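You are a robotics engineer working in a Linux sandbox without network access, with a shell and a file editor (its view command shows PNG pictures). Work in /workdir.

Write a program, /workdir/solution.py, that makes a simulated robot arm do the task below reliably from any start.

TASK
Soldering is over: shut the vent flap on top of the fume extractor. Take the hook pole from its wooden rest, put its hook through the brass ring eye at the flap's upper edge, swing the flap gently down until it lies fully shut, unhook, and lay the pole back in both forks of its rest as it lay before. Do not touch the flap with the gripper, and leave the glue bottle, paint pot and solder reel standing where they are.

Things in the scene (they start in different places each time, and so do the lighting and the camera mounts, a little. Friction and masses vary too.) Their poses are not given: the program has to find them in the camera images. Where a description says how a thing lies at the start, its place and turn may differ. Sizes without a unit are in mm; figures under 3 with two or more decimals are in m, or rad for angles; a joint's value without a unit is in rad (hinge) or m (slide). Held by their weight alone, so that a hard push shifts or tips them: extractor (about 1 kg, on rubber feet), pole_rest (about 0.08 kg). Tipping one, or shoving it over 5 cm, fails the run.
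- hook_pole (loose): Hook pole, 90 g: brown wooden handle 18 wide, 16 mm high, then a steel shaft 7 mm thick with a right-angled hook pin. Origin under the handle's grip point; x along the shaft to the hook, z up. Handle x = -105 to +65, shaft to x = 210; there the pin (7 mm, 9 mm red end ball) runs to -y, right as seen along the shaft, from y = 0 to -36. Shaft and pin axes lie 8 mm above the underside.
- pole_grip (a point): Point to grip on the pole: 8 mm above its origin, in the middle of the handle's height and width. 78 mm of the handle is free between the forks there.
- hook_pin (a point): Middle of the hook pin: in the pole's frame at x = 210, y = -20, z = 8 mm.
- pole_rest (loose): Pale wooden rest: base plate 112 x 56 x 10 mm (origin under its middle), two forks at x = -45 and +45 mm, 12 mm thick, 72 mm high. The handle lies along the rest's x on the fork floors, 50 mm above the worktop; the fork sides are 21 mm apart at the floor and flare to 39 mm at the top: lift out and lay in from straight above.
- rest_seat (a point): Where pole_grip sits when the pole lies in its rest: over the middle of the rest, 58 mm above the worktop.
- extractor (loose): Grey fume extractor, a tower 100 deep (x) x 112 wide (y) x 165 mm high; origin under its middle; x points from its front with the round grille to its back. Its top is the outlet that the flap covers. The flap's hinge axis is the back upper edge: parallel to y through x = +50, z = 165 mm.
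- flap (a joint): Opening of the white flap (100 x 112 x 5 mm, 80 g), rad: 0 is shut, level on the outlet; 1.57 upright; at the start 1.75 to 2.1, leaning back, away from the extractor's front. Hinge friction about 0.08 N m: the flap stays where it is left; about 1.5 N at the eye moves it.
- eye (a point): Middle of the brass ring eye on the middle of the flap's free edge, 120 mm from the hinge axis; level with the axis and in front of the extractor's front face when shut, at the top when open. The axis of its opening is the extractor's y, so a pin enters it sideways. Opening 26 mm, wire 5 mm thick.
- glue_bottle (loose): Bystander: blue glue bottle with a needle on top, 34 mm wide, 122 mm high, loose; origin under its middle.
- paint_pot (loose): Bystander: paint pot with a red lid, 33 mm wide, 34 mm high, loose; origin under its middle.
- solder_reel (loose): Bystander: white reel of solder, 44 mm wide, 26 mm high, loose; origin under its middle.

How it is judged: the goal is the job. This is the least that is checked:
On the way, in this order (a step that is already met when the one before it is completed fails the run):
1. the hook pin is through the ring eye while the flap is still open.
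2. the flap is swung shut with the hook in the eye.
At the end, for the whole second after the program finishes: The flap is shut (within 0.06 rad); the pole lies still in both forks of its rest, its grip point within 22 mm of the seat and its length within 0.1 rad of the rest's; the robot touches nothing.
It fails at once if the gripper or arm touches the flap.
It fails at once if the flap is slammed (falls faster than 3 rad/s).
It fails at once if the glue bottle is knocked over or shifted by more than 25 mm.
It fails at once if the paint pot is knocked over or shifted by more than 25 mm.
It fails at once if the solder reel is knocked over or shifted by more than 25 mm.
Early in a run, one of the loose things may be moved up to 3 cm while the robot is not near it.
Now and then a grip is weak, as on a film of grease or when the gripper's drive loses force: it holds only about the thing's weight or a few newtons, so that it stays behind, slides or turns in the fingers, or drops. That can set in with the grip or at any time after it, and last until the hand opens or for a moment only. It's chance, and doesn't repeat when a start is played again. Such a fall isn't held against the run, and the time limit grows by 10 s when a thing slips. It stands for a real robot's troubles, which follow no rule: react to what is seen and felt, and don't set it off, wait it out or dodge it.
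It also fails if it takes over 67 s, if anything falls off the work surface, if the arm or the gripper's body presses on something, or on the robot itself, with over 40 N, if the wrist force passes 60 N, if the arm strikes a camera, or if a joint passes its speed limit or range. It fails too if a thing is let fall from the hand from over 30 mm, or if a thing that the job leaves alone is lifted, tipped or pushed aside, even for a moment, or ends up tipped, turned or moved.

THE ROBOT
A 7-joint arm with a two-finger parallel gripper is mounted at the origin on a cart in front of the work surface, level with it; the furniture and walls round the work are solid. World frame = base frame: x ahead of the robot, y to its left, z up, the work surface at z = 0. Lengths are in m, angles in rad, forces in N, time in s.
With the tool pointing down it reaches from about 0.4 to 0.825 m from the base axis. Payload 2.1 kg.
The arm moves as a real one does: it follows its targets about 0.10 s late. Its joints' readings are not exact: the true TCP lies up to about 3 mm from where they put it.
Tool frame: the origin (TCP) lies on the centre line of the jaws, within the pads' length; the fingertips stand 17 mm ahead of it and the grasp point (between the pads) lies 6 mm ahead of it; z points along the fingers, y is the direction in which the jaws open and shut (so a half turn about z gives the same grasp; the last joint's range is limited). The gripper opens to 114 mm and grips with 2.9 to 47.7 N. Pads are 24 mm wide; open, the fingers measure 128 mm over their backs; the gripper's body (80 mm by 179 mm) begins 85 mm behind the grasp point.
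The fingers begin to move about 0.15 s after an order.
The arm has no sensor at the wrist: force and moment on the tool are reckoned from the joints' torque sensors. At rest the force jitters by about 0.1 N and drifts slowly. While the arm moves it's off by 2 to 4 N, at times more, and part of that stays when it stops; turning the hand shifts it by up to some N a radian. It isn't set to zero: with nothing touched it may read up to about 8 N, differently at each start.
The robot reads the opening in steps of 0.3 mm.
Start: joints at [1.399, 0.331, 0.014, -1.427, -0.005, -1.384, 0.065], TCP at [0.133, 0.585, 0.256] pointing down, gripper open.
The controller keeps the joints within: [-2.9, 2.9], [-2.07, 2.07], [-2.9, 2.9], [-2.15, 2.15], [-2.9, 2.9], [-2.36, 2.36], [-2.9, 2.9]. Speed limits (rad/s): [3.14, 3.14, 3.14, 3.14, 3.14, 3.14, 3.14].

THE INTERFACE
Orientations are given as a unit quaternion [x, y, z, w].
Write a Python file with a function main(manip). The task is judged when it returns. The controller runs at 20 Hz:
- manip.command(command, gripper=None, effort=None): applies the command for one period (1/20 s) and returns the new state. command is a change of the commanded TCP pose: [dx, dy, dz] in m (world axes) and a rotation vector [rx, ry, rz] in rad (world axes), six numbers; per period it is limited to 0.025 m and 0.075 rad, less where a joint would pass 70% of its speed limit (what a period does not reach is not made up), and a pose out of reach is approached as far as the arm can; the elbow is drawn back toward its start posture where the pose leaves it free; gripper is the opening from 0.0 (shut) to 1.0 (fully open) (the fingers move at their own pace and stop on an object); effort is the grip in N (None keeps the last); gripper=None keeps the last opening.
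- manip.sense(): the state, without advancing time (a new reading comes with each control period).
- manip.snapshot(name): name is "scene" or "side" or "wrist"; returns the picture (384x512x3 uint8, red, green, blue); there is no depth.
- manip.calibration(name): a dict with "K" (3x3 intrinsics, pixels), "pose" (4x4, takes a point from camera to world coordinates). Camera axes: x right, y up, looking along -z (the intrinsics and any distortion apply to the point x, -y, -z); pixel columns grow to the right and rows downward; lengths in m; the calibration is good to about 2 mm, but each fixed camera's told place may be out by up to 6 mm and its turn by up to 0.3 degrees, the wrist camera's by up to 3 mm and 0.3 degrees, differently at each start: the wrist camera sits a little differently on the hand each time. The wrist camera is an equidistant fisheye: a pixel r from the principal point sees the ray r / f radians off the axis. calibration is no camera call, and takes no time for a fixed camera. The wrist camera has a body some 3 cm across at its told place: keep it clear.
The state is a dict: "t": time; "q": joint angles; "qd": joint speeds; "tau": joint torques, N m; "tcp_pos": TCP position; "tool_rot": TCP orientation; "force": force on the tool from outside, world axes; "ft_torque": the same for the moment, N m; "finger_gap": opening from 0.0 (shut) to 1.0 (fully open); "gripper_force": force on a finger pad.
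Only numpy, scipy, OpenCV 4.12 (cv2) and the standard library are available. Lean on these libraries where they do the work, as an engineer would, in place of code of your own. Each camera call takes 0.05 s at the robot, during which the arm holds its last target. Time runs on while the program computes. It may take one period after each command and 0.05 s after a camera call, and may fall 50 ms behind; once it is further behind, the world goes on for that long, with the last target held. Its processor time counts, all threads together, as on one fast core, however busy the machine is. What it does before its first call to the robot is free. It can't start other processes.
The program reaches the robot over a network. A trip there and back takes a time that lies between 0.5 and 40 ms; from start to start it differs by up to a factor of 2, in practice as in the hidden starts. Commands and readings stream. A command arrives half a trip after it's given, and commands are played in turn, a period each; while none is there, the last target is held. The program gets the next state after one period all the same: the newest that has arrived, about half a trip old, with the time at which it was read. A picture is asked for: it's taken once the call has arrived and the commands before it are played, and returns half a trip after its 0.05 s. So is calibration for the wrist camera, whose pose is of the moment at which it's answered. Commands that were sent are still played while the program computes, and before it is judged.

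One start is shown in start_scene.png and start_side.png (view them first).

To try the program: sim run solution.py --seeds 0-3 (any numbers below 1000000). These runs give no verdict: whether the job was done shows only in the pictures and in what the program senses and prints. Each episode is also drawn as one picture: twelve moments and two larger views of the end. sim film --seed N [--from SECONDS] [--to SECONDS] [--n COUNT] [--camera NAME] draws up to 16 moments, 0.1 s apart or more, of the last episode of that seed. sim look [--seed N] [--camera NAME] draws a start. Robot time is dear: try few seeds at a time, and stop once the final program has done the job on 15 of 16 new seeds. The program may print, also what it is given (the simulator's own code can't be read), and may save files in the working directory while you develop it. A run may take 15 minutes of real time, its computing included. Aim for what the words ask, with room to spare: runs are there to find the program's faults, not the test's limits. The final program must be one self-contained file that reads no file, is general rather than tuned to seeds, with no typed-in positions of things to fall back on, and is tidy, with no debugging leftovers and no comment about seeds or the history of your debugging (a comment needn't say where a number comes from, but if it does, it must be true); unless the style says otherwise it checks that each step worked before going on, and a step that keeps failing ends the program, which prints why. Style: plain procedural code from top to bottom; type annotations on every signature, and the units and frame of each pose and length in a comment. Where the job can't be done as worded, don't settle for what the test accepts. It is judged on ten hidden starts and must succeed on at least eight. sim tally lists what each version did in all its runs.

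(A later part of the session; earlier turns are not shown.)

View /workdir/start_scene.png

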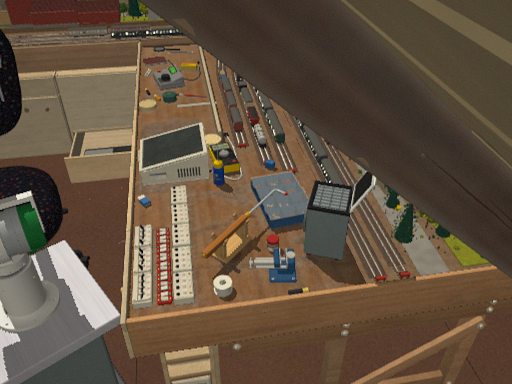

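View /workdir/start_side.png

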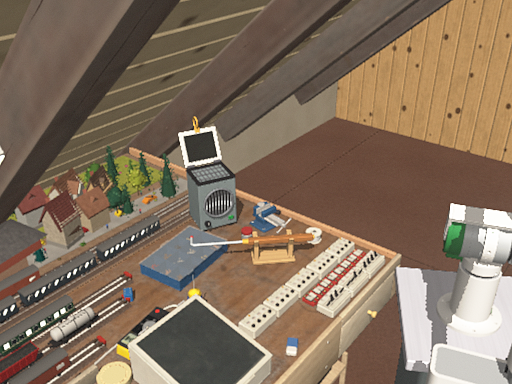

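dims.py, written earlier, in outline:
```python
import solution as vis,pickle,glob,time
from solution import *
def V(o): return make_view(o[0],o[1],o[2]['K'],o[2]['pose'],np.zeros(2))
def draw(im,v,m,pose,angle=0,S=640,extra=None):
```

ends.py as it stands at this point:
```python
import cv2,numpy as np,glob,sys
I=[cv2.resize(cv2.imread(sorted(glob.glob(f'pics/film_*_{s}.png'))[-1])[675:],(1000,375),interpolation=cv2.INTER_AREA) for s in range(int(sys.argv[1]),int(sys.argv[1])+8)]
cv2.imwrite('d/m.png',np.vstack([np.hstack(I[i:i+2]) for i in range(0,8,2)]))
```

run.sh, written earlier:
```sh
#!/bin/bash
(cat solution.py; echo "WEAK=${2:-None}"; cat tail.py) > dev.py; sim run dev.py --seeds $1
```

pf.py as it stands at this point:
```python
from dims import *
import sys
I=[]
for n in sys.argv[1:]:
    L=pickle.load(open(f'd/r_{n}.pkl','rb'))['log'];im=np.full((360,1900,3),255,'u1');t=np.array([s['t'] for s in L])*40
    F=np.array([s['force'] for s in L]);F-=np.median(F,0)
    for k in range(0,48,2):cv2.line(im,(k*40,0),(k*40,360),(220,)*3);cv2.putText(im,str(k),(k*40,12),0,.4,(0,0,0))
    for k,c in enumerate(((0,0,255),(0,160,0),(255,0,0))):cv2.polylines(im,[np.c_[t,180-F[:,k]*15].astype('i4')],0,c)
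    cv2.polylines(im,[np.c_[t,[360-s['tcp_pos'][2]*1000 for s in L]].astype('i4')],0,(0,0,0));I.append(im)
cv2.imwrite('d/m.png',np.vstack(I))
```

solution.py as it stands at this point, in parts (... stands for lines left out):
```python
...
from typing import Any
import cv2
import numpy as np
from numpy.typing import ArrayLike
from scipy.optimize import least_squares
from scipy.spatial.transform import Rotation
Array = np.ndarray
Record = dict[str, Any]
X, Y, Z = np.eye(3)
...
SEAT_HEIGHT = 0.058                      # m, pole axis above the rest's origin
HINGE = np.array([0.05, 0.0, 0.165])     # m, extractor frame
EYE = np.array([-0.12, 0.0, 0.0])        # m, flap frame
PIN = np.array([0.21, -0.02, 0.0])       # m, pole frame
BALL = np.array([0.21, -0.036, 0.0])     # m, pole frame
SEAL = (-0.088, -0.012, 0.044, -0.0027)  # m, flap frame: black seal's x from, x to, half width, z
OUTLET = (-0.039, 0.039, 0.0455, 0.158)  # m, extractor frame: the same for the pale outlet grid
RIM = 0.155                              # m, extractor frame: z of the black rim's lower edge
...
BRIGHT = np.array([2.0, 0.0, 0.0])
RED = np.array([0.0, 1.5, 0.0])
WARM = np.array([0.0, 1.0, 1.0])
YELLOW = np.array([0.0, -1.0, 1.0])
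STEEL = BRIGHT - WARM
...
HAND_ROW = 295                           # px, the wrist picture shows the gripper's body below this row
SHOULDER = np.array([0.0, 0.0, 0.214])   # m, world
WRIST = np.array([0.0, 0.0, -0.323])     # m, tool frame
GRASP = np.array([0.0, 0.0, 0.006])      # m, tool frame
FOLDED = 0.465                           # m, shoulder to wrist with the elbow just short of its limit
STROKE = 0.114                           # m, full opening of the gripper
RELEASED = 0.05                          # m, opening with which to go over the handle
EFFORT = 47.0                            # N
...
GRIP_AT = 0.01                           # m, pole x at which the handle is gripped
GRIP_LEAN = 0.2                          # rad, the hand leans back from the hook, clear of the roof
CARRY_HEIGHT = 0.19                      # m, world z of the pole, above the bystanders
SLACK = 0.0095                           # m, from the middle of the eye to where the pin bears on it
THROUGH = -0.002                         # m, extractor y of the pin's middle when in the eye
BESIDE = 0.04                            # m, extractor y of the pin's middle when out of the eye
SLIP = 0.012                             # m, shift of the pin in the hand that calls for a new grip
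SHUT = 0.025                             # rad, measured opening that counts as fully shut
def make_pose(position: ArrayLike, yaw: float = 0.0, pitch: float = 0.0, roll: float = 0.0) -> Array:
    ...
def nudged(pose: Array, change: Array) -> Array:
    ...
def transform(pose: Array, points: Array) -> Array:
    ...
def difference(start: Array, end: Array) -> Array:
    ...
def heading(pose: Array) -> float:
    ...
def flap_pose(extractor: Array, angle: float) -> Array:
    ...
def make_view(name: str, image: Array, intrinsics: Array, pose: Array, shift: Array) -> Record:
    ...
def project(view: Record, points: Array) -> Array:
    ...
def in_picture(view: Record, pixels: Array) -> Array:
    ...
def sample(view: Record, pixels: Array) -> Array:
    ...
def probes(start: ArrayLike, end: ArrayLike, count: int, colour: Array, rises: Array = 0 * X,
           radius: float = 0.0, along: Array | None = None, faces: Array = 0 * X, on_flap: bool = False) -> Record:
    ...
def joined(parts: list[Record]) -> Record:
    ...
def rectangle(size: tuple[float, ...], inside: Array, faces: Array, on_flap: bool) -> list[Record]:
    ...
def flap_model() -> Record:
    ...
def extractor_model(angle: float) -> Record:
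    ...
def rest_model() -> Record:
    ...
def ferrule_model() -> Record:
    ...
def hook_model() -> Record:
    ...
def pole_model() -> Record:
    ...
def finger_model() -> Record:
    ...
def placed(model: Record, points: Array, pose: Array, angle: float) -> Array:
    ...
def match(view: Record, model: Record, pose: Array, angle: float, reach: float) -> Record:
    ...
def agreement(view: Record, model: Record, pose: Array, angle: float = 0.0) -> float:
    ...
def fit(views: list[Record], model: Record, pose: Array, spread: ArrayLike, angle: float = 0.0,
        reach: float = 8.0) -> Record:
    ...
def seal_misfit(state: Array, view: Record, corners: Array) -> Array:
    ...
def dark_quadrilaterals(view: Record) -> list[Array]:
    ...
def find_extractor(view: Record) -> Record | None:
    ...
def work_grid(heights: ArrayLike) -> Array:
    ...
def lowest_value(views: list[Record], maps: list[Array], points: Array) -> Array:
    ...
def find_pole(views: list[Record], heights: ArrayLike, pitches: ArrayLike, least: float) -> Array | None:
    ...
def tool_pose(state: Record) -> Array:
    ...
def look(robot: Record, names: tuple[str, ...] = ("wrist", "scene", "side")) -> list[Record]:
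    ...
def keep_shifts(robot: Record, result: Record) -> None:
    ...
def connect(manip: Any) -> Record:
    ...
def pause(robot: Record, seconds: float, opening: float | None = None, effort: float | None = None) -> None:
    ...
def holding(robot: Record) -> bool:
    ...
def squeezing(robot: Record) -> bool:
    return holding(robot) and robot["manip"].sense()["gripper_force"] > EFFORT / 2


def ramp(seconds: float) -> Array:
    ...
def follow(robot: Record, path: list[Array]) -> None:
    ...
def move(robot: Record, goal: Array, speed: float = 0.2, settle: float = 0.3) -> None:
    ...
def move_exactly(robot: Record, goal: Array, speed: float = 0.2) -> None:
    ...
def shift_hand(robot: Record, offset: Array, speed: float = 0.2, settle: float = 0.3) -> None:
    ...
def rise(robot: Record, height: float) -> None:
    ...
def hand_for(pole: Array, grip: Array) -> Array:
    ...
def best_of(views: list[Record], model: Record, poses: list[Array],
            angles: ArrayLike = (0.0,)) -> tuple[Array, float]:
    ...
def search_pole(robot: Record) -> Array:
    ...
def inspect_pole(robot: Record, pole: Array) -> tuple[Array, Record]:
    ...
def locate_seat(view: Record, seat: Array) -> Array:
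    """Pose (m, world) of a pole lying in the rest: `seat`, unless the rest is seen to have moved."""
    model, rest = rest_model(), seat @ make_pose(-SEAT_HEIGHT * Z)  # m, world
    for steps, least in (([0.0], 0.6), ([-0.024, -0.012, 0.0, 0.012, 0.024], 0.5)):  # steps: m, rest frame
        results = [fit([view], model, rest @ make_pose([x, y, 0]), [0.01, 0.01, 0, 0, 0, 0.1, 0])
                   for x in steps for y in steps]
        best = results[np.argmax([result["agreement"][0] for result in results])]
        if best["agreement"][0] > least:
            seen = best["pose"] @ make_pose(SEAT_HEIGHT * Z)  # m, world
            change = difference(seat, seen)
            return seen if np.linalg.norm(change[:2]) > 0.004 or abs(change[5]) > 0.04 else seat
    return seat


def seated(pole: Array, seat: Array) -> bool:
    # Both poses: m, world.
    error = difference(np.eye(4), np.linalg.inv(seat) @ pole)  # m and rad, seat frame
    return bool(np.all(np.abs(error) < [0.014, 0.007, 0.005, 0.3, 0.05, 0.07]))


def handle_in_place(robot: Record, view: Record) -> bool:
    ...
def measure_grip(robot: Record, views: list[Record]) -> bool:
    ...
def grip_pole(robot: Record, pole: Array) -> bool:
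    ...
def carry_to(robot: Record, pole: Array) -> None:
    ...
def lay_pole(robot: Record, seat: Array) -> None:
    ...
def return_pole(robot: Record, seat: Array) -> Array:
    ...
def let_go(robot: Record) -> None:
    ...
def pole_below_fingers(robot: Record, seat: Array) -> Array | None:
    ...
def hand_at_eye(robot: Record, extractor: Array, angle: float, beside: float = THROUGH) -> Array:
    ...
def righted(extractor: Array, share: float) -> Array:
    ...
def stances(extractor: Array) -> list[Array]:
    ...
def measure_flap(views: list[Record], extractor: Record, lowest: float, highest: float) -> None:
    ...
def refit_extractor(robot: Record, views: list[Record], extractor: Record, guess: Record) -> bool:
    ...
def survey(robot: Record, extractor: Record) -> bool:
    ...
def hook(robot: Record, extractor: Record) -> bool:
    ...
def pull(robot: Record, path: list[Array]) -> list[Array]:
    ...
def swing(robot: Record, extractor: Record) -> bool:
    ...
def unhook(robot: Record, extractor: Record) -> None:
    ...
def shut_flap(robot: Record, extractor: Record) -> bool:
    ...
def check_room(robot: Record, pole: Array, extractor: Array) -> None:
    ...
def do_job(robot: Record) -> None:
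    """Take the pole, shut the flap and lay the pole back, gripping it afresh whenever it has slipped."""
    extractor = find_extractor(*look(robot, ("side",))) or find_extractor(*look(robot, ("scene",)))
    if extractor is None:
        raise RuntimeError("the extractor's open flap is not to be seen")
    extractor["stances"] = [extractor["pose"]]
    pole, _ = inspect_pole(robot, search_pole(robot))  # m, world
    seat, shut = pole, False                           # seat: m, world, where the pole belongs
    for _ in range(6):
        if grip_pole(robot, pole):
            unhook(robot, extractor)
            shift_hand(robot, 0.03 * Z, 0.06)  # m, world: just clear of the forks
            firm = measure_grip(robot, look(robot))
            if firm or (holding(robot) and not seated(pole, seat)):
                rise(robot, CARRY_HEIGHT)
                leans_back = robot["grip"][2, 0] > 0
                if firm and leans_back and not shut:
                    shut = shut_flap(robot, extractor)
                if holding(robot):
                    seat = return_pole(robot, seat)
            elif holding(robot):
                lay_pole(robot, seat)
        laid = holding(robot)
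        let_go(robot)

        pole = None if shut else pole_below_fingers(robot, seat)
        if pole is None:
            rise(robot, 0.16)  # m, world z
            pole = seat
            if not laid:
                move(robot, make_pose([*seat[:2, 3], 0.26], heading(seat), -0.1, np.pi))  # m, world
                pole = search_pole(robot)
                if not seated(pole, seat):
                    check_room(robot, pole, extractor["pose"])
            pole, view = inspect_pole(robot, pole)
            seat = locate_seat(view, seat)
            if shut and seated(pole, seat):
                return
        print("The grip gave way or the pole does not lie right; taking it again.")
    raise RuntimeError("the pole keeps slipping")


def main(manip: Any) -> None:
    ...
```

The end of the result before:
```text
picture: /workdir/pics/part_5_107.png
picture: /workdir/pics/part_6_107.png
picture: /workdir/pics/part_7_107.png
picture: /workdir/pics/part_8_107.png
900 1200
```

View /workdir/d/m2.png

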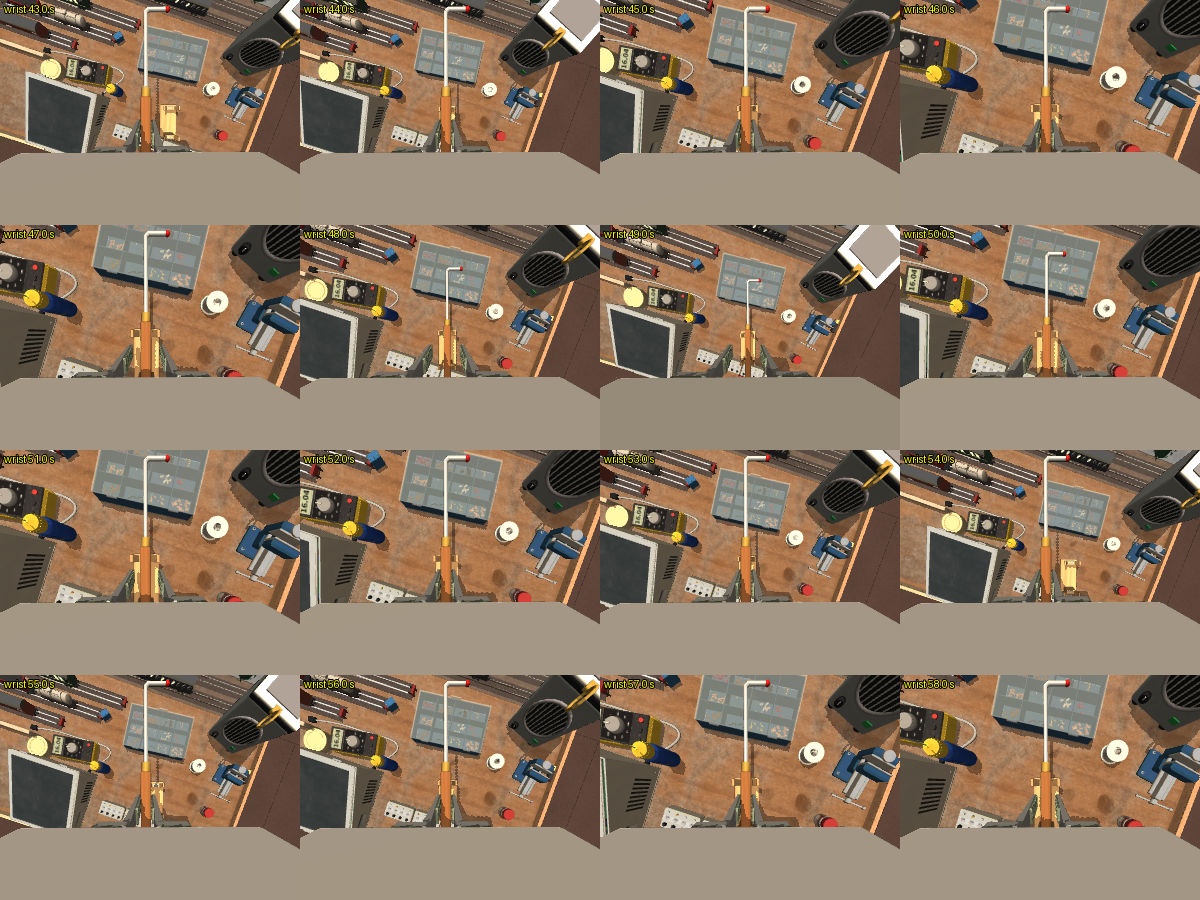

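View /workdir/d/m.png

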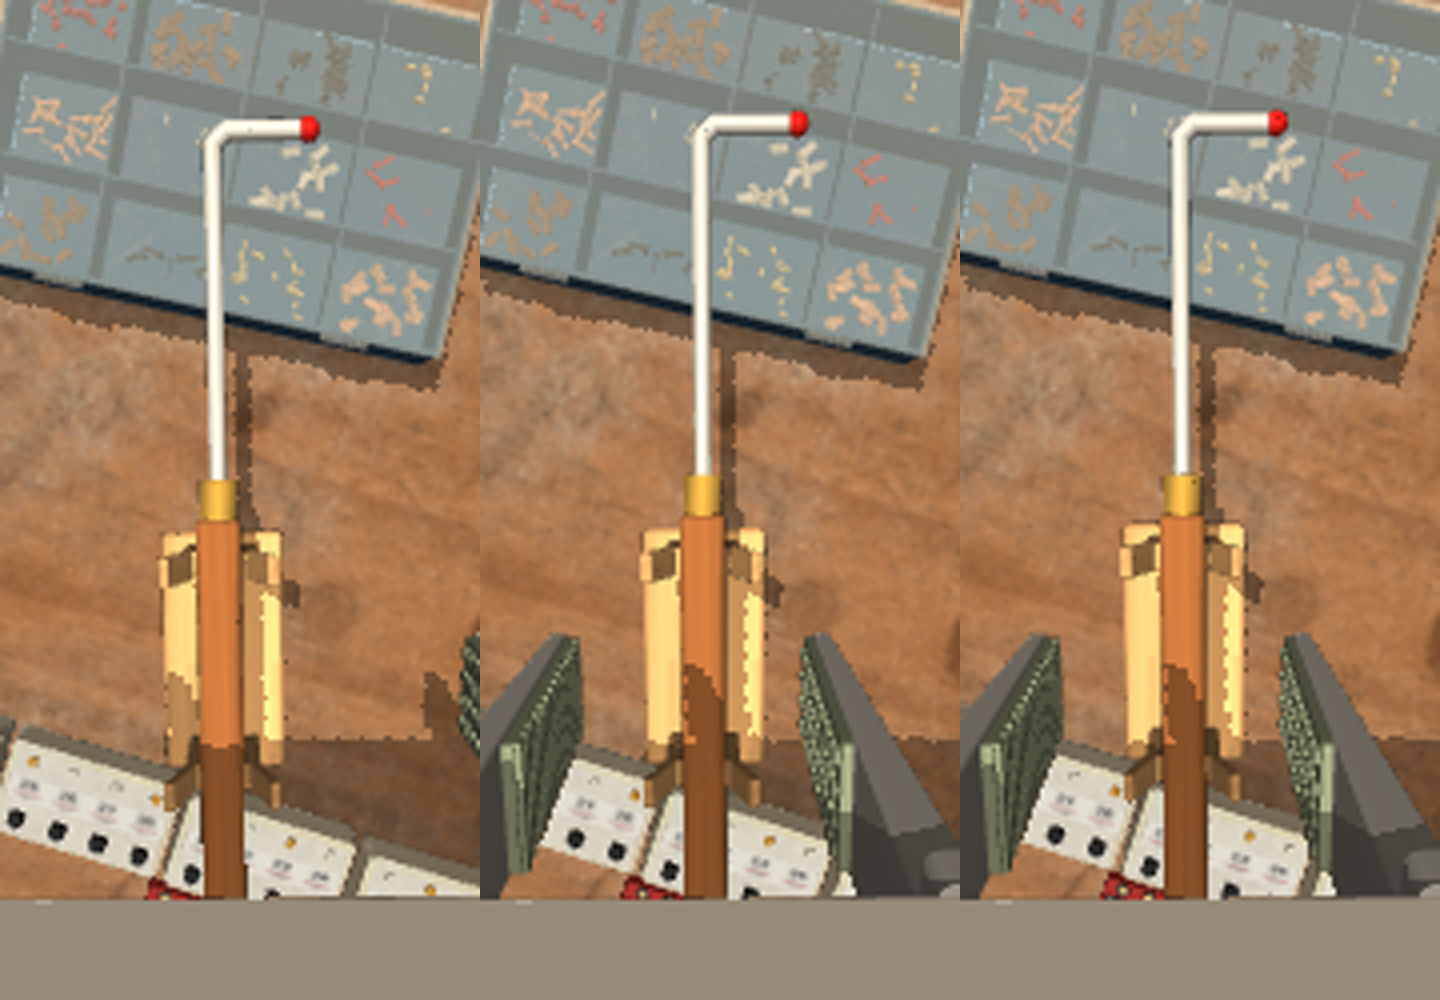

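```bash
cd /workdir; ./run.sh 107 | grep -v "measure_grip True"; cat > t3.py <<'E'
from dims import *
m=rest_model()
for f in sorted(glob.glob('d/r_*')):
    D=pickle.load(open(f,'rb'));seen=set()
    for x in D['fits']:
        if x[0]=='locate_seat' and x[2][0] not in seen:
            seen.add(x[2][0]);v=make_view(*D['rec'][x[2][0]]);g=x[5][0];st=[0,-.024,-.012,.012,.024]
            R=[fit([v],m,g@make_pose([a,b,0]),[.01,.01,0,0,0,.1,0]) for a in st for b in st]
            E=np.array([np.r_[eul(np.linalg.inv(g)@r['pose'])[[0,1,3]],r['agreement']] for r in R]);far=E[np.hypot(E[:,0],E[:,1])>.005]
            print(f,x[1],E[0],far[far[:,3].argmax()])
E
python3 t3.py
```

```text
seed 107: ran (52.63 s, 1.07 s of it while the program computed)
  peaks (forces smoothed over 0.04 s; joint_speed as a share of its limit): {'wrist_N': 9.63, 'joint_speed': 0.5}
  printed:
      0.2 search_pole [ 0.4884 -0.0493  0.0564 -0.2015  0.      0.    ]
      4.2 inspect_pole [ 0.487  -0.0485  0.0579 -0.1889  0.      0.    ] [1.   0.95 0.94]
      6.5 grip_pole True    pin [196.3  18.9  45.4] o [-9.6 -0.9  3.7] [ 0.28  0.26 -0.31 -2.05  0.08 -0.65  0.11]
      9.9 refit_extractor True [ 0.6566 -0.337   0.0019 -0.9045  0.0058 -0.0009] 1.915 eye [ 0.7137 -0.4093  0.2793] [0.98 0.69 0.77]
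     12.0 refit_extractor True [ 0.656  -0.3375  0.0021 -0.9048  0.0034  0.0009] 1.916 eye [ 0.7123 -0.4096  0.2797] [0.99 0.69 0.61]
     15.8 measure_flap 1.387 [0.94 0.75 0.75]
     18.6 measure_grip False pin [200.2  20.   28.4] o [-8.4  0.1  4.1] [1.   0.82 0.64] 28.6
     18.6 measure_flap 0.617 [0.   0.98 0.53]
    The hook lost the eye or the grip gave way; backing out.
     21.6 locate_seat True [-0.0019 -0.      0.0024] [0.79]
    The grip gave way or the pole does not lie right; taking it again.
     26.7 grip_pole True    pin [197.   19.4  45.1] o [-8.9 -0.4  3.6] [ 0.1   0.22 -0.11 -2.08 -0.02 -0.65  0.19]
     27.6 measure_grip False pin [197.   19.4  45.1] o [-8.9 -0.4  3.6] [0.94 0.87 0.87] 0.0
    The grip gave way or the pole does not lie right; taking it again.
     29.6 grip_pole True    pin [196.9  19.2  44.4] o [-9.2 -0.3  3.8] [ 0.1   0.22 -0.12 -2.08 -0.01 -0.65  0.18]
     33.0 refit_extractor True [ 0.6555 -0.3364  0.0046 -0.9086  0.0026  0.0017] 0.601 eye [ 0.6254 -0.2985  0.2376] [0.71 1.   0.51]
     39.9 measure_flap 0.0 [0.   0.98 0.47]
     43.9 refit_extractor True [ 0.6565 -0.3367  0.003  -0.9066  0.0031  0.002 ] -0.003 eye [ 0.6134 -0.2822  0.1679] [0.88 0.98 0.74]
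     45.6 locate_seat True [-0.002  -0.0009 -0.009 ] [0.79]
     51.2 inspect_pole [ 0.4874 -0.0491  0.0577 -0.1867  0.      0.    ] [1.   0.95 0.94]
     51.2 locate_seat True [-0.0024  0.0003  0.0066] [0.63]
    Done: the flap is shut and the pole lies in its rest.
    roof 0.130 q4 -2.08 dF 8.2 file 336141
seed 107 drawn, picture: /workdir/pics/film_42_107.png
1 run
d/r_319401.pkl  16.3 [-0.0005 -0.0001 -0.0029  0.5405] [-0.0188  0.     -0.008   0.4727]
d/r_319401.pkl  38.4 [-0.0013 -0.0001  0.0011  0.7404] [ 0.0174 -0.0001  0.0035  0.5828]
d/r_319401.pkl  44.0 [-0.0013 -0.0005  0.003   0.7086] [ 0.0171 -0.0003  0.0082  0.6021]
d/r_319787.pkl  10.6 [-0.0017 -0.0003 -0.0036  0.7812] [-0.0131 -0.0003  0.0016  0.5986]
d/r_319787.pkl  40.2 [-0.0019  0.0002  0.0027  0.7812] [0.0144 0.     0.0035 0.6487]
d/r_319787.pkl  46.3 [-0.0022 -0.0004  0.0015  0.6562] [-0.0252  0.0002 -0.016   0.5462]
d/r_321587.pkl  27.2 [-0.0014 -0.0005  0.0006  0.8549] [-0.0189 -0.0008  0.0127  0.7365]
d/r_321587.pkl  32.8 [-0.0023 -0.0007  0.0011  0.6888] [ 0.017  -0.0006 -0.0029  0.6321]
d/r_321768.pkl  29.4 [-0.0011 -0.0008 -0.0103  0.832 ] [-0.0203 -0.0009  0.0023  0.6426]
d/r_321768.pkl  35.0 [-0.0012 -0.0009  0.0056  0.7635] [-0.0239 -0.0003 -0.0202  0.5799]
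d/r_322635.pkl  18.4 [-0.002  -0.0006 -0.0055  0.8068] [ 0.0139 -0.0009 -0.001   0.6433]
d/r_322635.pkl  24.8 [-0.0025  0.      0.0021  0.6879] [-0.03   -0.0001 -0.0243  0.6056]
d/r_322635.pkl  44.4 [-0.0017 -0.0037 -0.015   0.7601] [ 0.0142 -0.0037 -0.0029  0.6293]
d/r_322635.pkl  50.9 [-0.0003  0.0001  0.0094  0.8299] [-0.0101  0.      0.016   0.5779]
d/r_326075.pkl  27.2 [-0.0017 -0.0007 -0.0038  0.8157] [ 0.015  -0.0008 -0.0048  0.7572]
d/r_326075.pkl  32.7 [-0.0018 -0.      0.0078  0.7616] [-0.025  -0.0001 -0.0204  0.5918]
d/r_326386.pkl  24.4 [-0.0021 -0.001  -0.0058  0.847 ] [-0.02   -0.0009  0.0121  0.6737]
d/r_326386.pkl  30.4 [-0.0027 -0.      0.0086  0.7461] [0.0135 0.0001 0.0072 0.5731]
d/r_332657.pkl  27.2 [-0.0017 -0.0003 -0.0068  0.7812] [ 0.014  -0.0004 -0.0096  0.5958]
d/r_332657.pkl  32.8 [-0.0018 -0.0004 -0.0044  0.8449] [ 0.0124 -0.0005 -0.007   0.6653]
d/r_336141.pkl  21.6 [-0.0019 -0.      0.0024  0.7931] [ 0.0148 -0.0004 -0.004   0.6589]
d/r_336141.pkl  45.6 [-0.002  -0.0009 -0.009   0.7905] [ 0.0147 -0.0006 -0.0201  0.6084]
d/r_336141.pkl  51.2 [-0.0024  0.0003  0.0066  0.6263] [0.0138 0.0004 0.0052 0.5372]
d/r_337369.pkl  25.1 [-0.0016 -0.0001 -0.0042  0.7999] [ 0.0143 -0.0002  0.0046  0.6859]
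d/r_337369.pkl  31.1 [-0.0015 -0.      0.0026  0.7634] [-0.0144 -0.0001  0.0024  0.5525]
d/r_338128.pkl  26.4 [-0.0014 -0.0013  0.0006  0.8059] [-0.0185 -0.0012 -0.0001  0.6123]
d/r_338128.pkl  32.0 [-0.0021 -0.0008  0.0084  0.75  ] [-0.0239 -0.001  -0.0046  0.5794]
d/r_338168.pkl  31.0 [-0.0023 -0.0006 -0.0004  0.7812] [-0.0191 -0.0005 -0.0009  0.7362]
d/r_338168.pkl  36.6 [-0.0023 -0.0005  0.0052  0.7188] [-0.015  -0.0007  0.0054  0.5807]
d/r_338562.pkl  28.8 [-0.0025 -0.0012 -0.0104  0.6562] [ 0.0139 -0.0014 -0.0037  0.6282]
d/r_338562.pkl  34.9 [-0.0025 -0.0001  0.0069  0.6134] [-0.0334 -0.0004  0.0167  0.5035]
d/r_342448.pkl  23.7 [-0.0021 -0.0008 -0.0041  0.8125] [-0.0193 -0.0008 -0.0038  0.7275]
d/r_342448.pkl  29.8 [-0.0022 -0.0006  0.0007  0.6925] [-0.0131 -0.0004  0.009   0.5988]
d/r_348325.pkl  23.5 [-0.0024 -0.0009 -0.0006  0.7812] [-0.0252 -0.0011  0.0109  0.6888]
d/r_348325.pkl  42.9 [-0.0015 -0.001  -0.0003  0.8132] [ 0.0161 -0.001  -0.005   0.689 ]
d/r_348325.pkl  48.5 [-0.0022  0.0002  0.0115  0.7022] [-0.0244 -0.0002 -0.0189  0.5602]
d/r_351793.pkl  27.1 [-0.0012 -0.0008 -0.0063  0.8812] [-0.0268 -0.0006  0.0048  0.654 ]
d/r_351793.pkl  32.7 [-0.0019 -0.0005  0.0042  0.7295] [-0.0122 -0.0007  0.0087  0.6241]
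```

```bash
cd /workdir; python3 - <<'E'
import pickle,glob,numpy as np
print([round(min(s['gripper_force'] for s in pickle.load(open(f'd/r_{n}.pkl','rb'))['log'] if 7.5<s['t']<27),1) for n in (338128,338168,326075,332657,351793,338562)])
s=open('solution.py').read()
def rp(a,b):
    global s
    assert a in s,a
    s=s.replace(a,b)
i=s.index("    for steps, least in");j=s.index("def seated")
s=s[:i]+'''    steps = [0.0, -0.024, -0.012, 0.012, 0.024]  # m, rest frame
    results = [fit([view], model, rest @ make_pose([x, y, 0]), [0.01, 0.01, 0, 0, 0, 0.1, 0])
               for x in steps for y in steps]
    scores = np.array([result["agreement"][0] for result in results])
    scores[0] += 0.08  # another place must fit clearly better than the known one
    best = results[np.argmax(scores)]
    change = np.abs(difference(np.eye(4), np.linalg.inv(rest) @ best["pose"]))  # m and rad, rest frame
    if best["agreement"][0] > 0.55 and np.any(change[[0, 1, 5]] > [0.006, 0.003, 0.04]):
        return best["pose"] @ make_pose(SEAT_HEIGHT * Z)
    return seat


'''+s[j:]
rp('''            seat = locate_seat(view, seat)
            if shut''','''            if not seated(pole, seat):
                seat = locate_seat(view, seat)
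            if shut''')
rp("> EFFORT / 2","> 0.75 * EFFORT")
open('solution.py','w').write(s)
E
sim run solution.py --seeds 200-207 | grep -v drawn; python3 ends.py 200
```

View /workdir/d/m.png

```text
[47.0, 47.0, 47.0, 47.0, 47.0, 47.0]
seed 200: ran (33.22 s, 0.8 s of it while the program computed)
  peaks (forces smoothed over 0.04 s; joint_speed as a share of its limit): {'wrist_N': 3.44, 'joint_speed': 0.58}
  printed:
    Done: the flap is shut and the pole lies in its rest.
seed 201: ran (38.26 s, 1.36 s of it while the program computed)
  peaks (forces smoothed over 0.04 s; joint_speed as a share of its limit): {'wrist_N': 1.96, 'joint_speed': 0.6}
  printed:
    Done: the flap is shut and the pole lies in its rest.
seed 202: ran (33.29 s, 0.74 s of it while the program computed)
  peaks (forces smoothed over 0.04 s; joint_speed as a share of its limit): {'wrist_N': 3.14, 'joint_speed': 0.6}
  printed:
    Done: the flap is shut and the pole lies in its rest.
seed 203: ran (37.93 s, 1.3 s of it while the program computed)
  peaks (forces smoothed over 0.04 s; joint_speed as a share of its limit): {'wrist_N': 1.63, 'joint_speed': 0.55}
  printed:
    Done: the flap is shut and the pole lies in its rest.
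seed 204: ran (34.03 s, 0.78 s of it while the program computed)
  peaks (forces smoothed over 0.04 s; joint_speed as a share of its limit): {'wrist_N': 1.67, 'joint_speed': 0.68}
  printed:
    Done: the flap is shut and the pole lies in its rest.
seed 205: ran (36.34 s, 1.18 s of it while the program computed)
  peaks (forces smoothed over 0.04 s; joint_speed as a share of its limit): {'wrist_N': 2.04, 'joint_speed': 0.48}
  printed:
    Done: the flap is shut and the pole lies in its rest.
seed 206: ran (37.37 s, 1.33 s of it while the program computed)
  peaks (forces smoothed over 0.04 s; joint_speed as a share of its limit): {'wrist_N': 2.87, 'joint_speed': 0.55}
  printed:
    Done: the flap is shut and the pole lies in its rest.
seed 207: ran (33.23 s, 0.81 s of it while the program computed)
  peaks (forces smoothed over 0.04 s; joint_speed as a share of its limit): {'wrist_N': 3.35, 'joint_speed': 0.54}
  printed:
    Done: the flap is shut and the pole lies in its rest.
8 run
```

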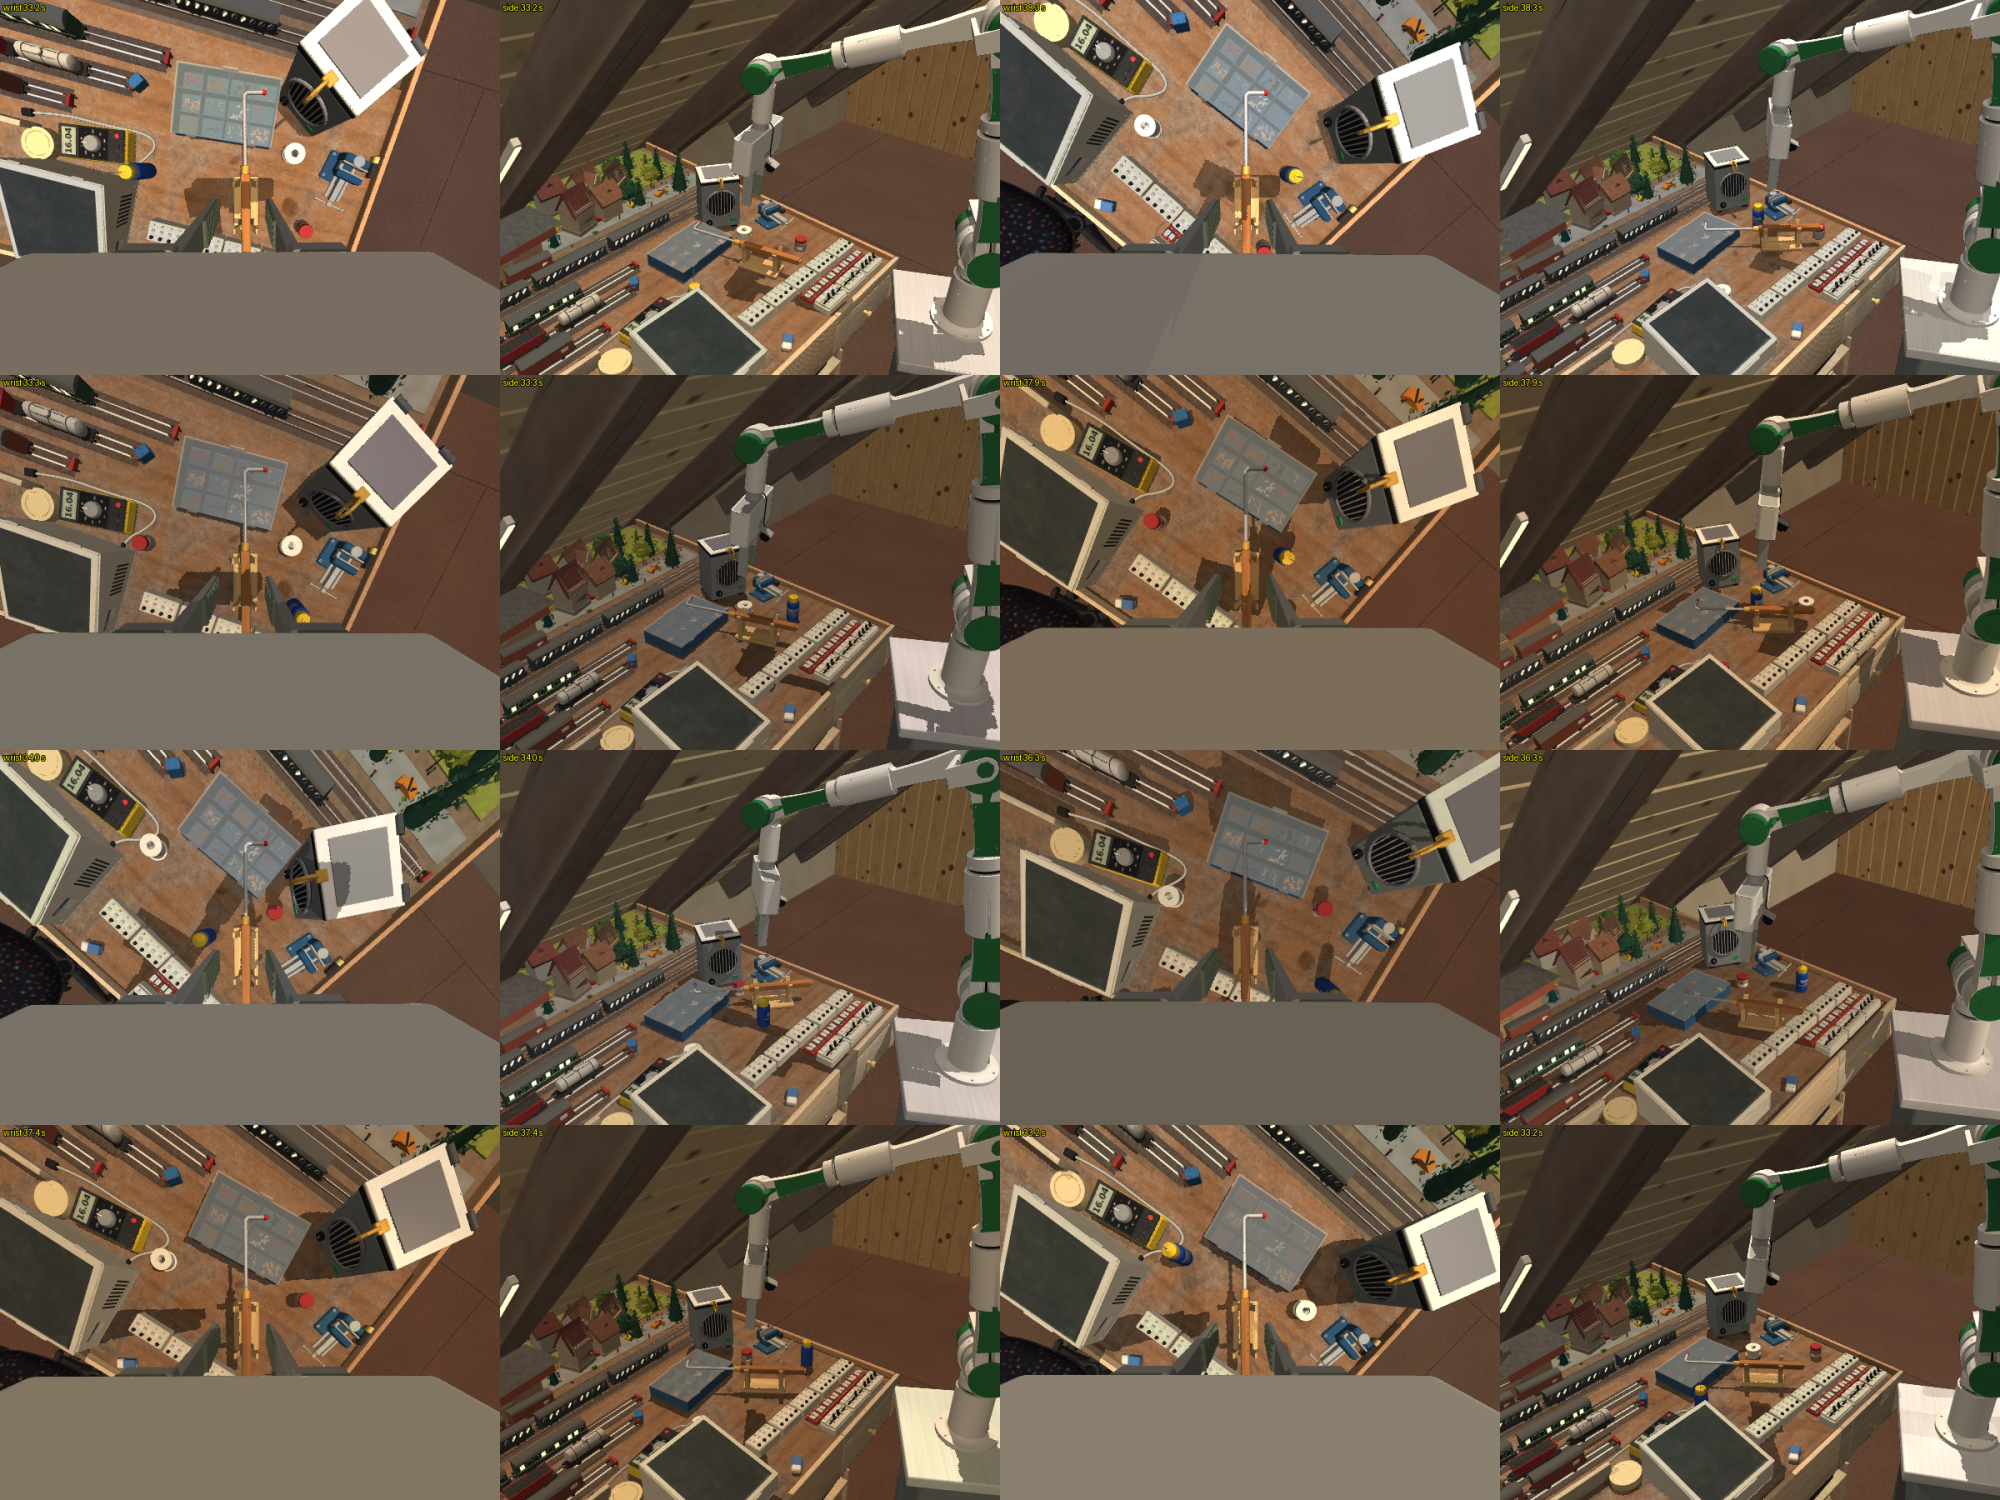

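```bash
cd /workdir; sim run solution.py --seeds 208-215 | grep -v drawn; python3 ends.py 208; sim tally
```

View /workdir/d/m.png

```text
seed 208: ran (33.07 s, 0.81 s of it while the program computed)
  peaks (forces smoothed over 0.04 s; joint_speed as a share of its limit): {'wrist_N': 3.15, 'joint_speed': 0.43}
  printed:
    Done: the flap is shut and the pole lies in its rest.
seed 209: ran (32.97 s, 0.82 s of it while the program computed)
  peaks (forces smoothed over 0.04 s; joint_speed as a share of its limit): {'wrist_N': 2.68, 'joint_speed': 0.53}
  printed:
    Done: the flap is shut and the pole lies in its rest.
seed 210: ran (33.59 s, 0.8 s of it while the program computed)
  peaks (forces smoothed over 0.04 s; joint_speed as a share of its limit): {'wrist_N': 2.69, 'joint_speed': 0.66}
  printed:
    Done: the flap is shut and the pole lies in its rest.
seed 211: ran (33.31 s, 0.88 s of it while the program computed)
  peaks (forces smoothed over 0.04 s; joint_speed as a share of its limit): {'wrist_N': 3.11, 'joint_speed': 0.45}
  printed:
    Done: the flap is shut and the pole lies in its rest.
seed 212: ran (33.45 s, 0.87 s of it while the program computed)
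  peaks (forces smoothed over 0.04 s; joint_speed as a share of its limit): {'wrist_N': 11.45, 'joint_speed': 0.58}
  printed:
    Done: the flap is shut and the pole lies in its rest.
seed 213: ran (33.09 s, 0.88 s of it while the program computed)
  peaks (forces smoothed over 0.04 s; joint_speed as a share of its limit): {'wrist_N': 2.77, 'joint_speed': 0.55}
  printed:
    Done: the flap is shut and the pole lies in its rest.
seed 214: ran (32.92 s, 0.82 s of it while the program computed)
  peaks (forces smoothed over 0.04 s; joint_speed as a share of its limit): {'wrist_N': 2.38, 'joint_speed': 0.6}
  printed:
    Done: the flap is shut and the pole lies in its rest.
seed 215: ran (37.47 s, 1.35 s of it while the program computed)
  peaks (forces smoothed over 0.04 s; joint_speed as a share of its limit): {'wrist_N': 2.64, 'joint_speed': 0.45}
  printed:
    Done: the flap is shut and the pole lies in its rest.
8 run
versions 1-6: 18 runs
version 7, dev.py: 2 runs, on seeds 0,9; peak wrist force 8 N, highest fall 0 mm, largest shift of a thing to be left alone 0 mm
version 8, dev.py: 1 runs, on seeds 5; peak wrist force 6 N, highest fall 0 mm, largest shift of a thing to be left alone 0 mm
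version 9, dev.py: 1 runs, on seeds 6; peak wrist force 4 N, highest fall 0 mm, largest shift of a thing to be left alone 0 mm
version 10, dev.py: 1 runs, on seeds 5; peak wrist force 2 N, highest fall 0 mm, largest shift of a thing to be left alone 0 mm
version 11, dev.py: 1 runs, on seeds 7; peak wrist force 3 N, highest fall 0 mm, largest shift of a thing to be left alone 0 mm
version 12, dev.py: 1 runs, on seeds 8; peak wrist force 2 N, highest fall 99 mm, largest shift of a thing to be left alone 0 mm
version 13, dev.py: 1 runs, on seeds 10; peak wrist force 2 N, highest fall 37 mm, largest shift of a thing to be left alone 0 mm
version 14, dev.py: 1 runs, on seeds 3; peak wrist force 2 N, highest fall 8 mm, largest shift of a thing to be left alone 0 mm
version 15, dev.py: 6 runs, on seeds 20-25; peak wrist force 3 N, highest fall 0 mm, largest shift of a thing to be left alone 0 mm
version 16, solution.py: 8 runs, on seeds 100-107; peak wrist force 6 N, highest fall 0 mm, largest shift of a thing to be left alone 0 mm
version 17, dev.py: 1 runs, on seeds 107; peak wrist force 10 N, highest fall 0 mm, largest shift of a thing to be left alone 0 mm
version 18, solution.py as it stands: 16 runs, on seeds 200-215; peak wrist force 11 N, highest fall 0 mm, largest shift of a thing to be left alone 0 mm
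```

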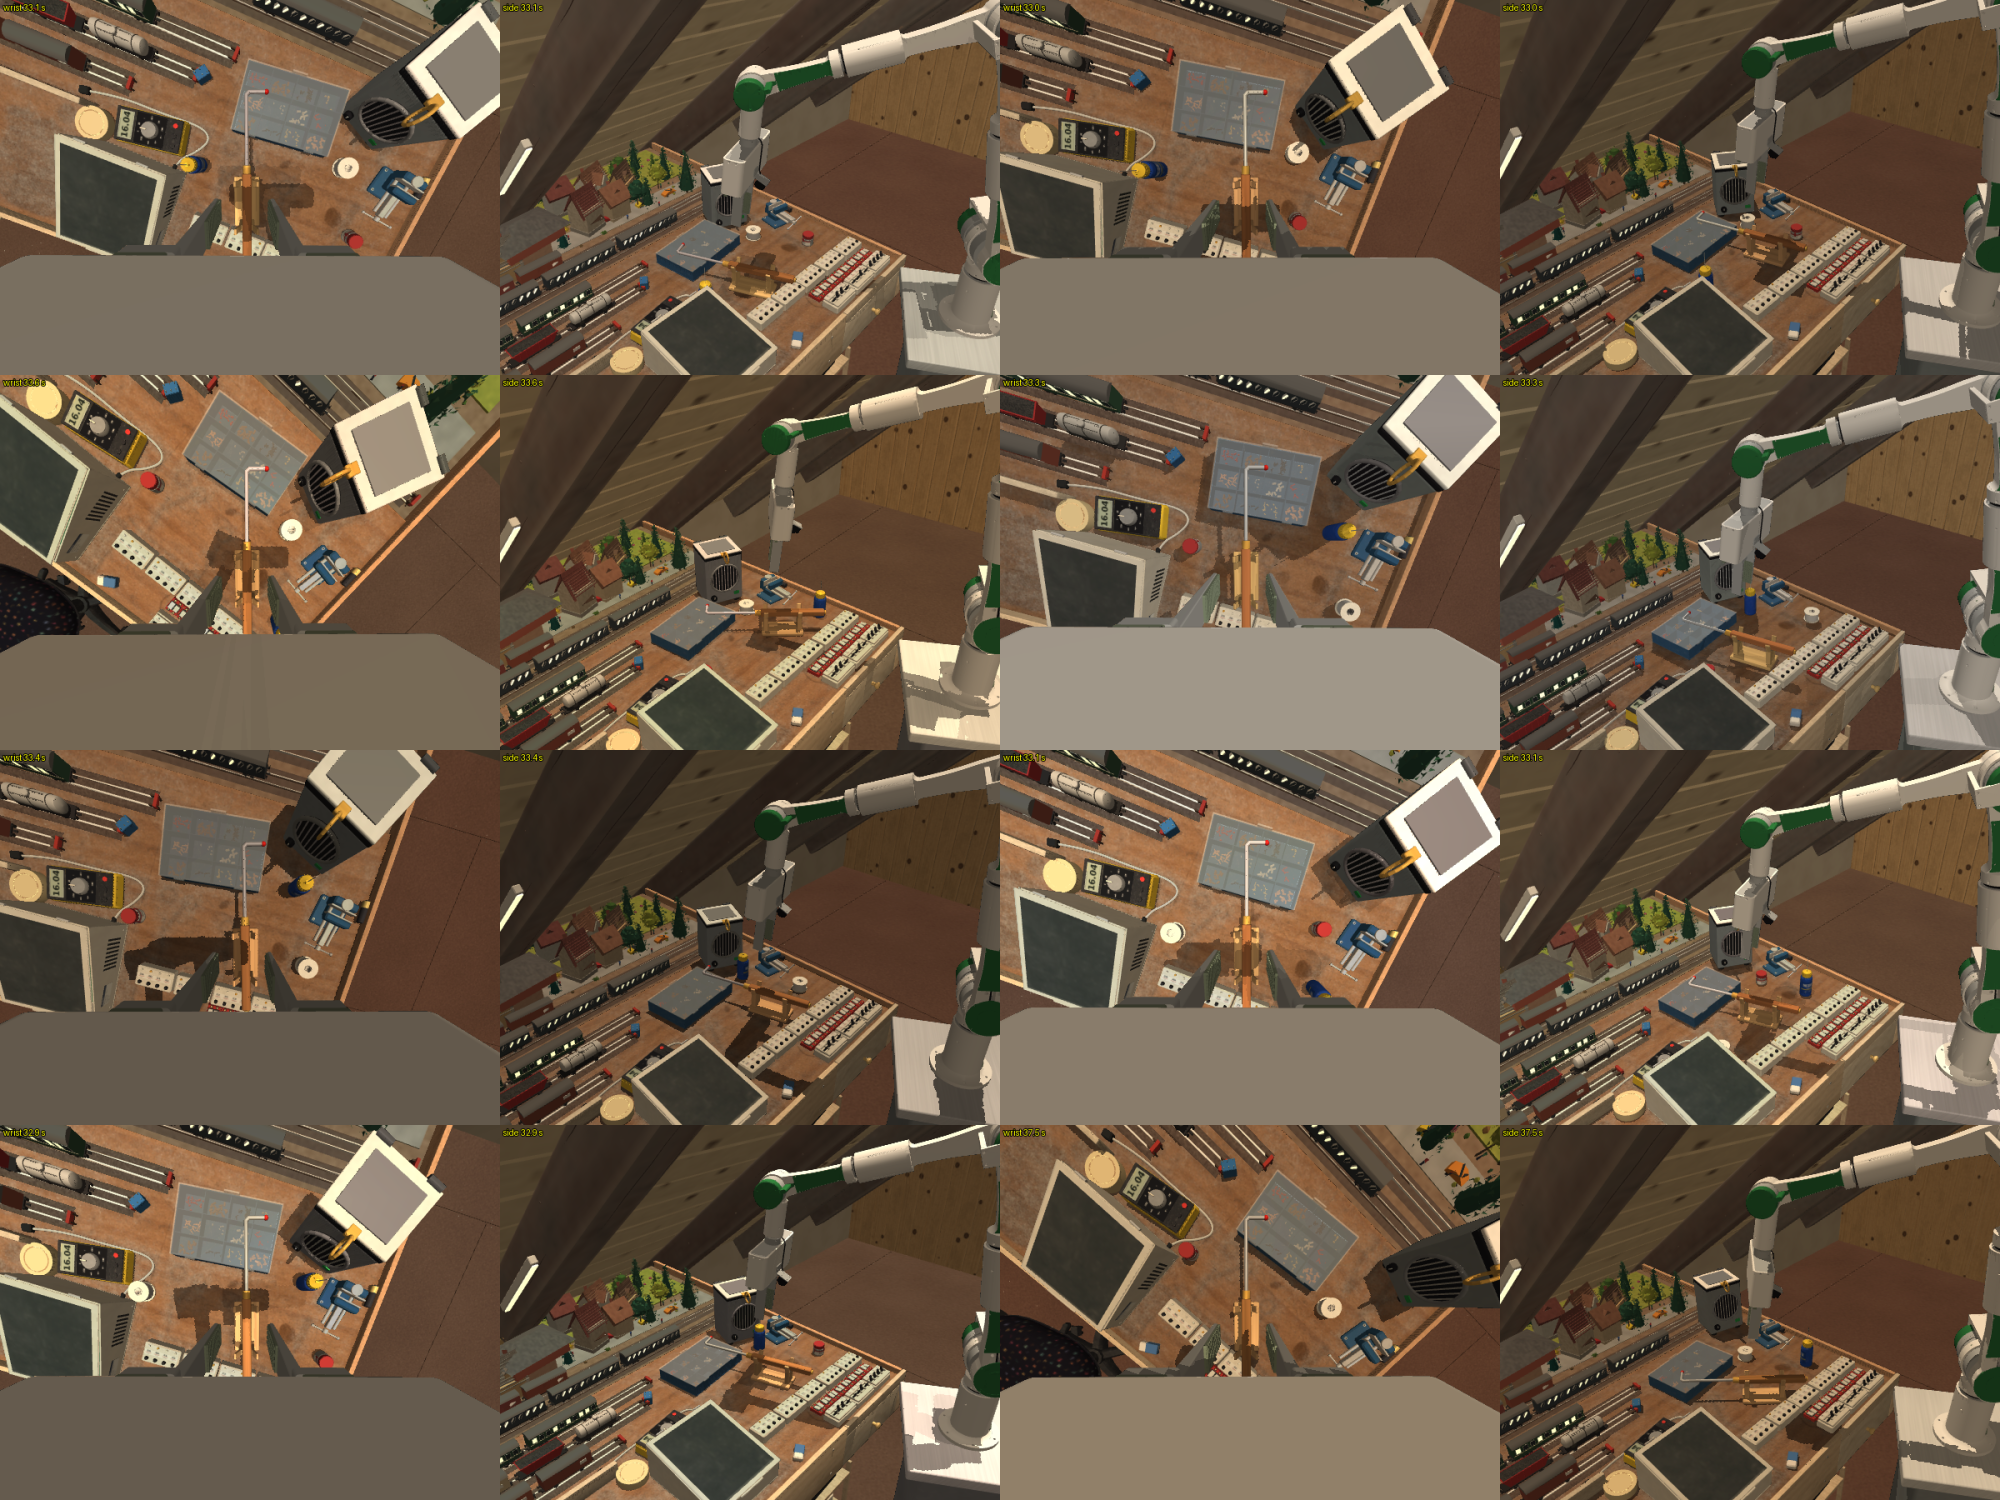

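```bash
cd /workdir; python3 - <<'E'
import ast
t=ast.parse(open('solution.py').read());N=list(ast.walk(t))
F=[n for n in N if isinstance(n,ast.FunctionDef)];used={n.id for n in N if isinstance(n,ast.Name) and isinstance(n.ctx,ast.Load)}
print('unannotated',[f.name for f in F if f.returns is None or any(a.annotation is None for a in f.args.args)],'unused',[f.name for f in F if f.name not in used])
E
grep -nE "seed|open\(|pickle|imwrite|lambda|^class " solution.py; mkdir -p scratch; mv d __pycache__ run.sh $(ls *.py | grep -v '^solution.py$') scratch/; ls
```

```text
unannotated [] unused ['main']
pics
scratch
solution.py
start_scene.png
start_side.png
mv: cannot stat '__pycache__': No such file or directory
```

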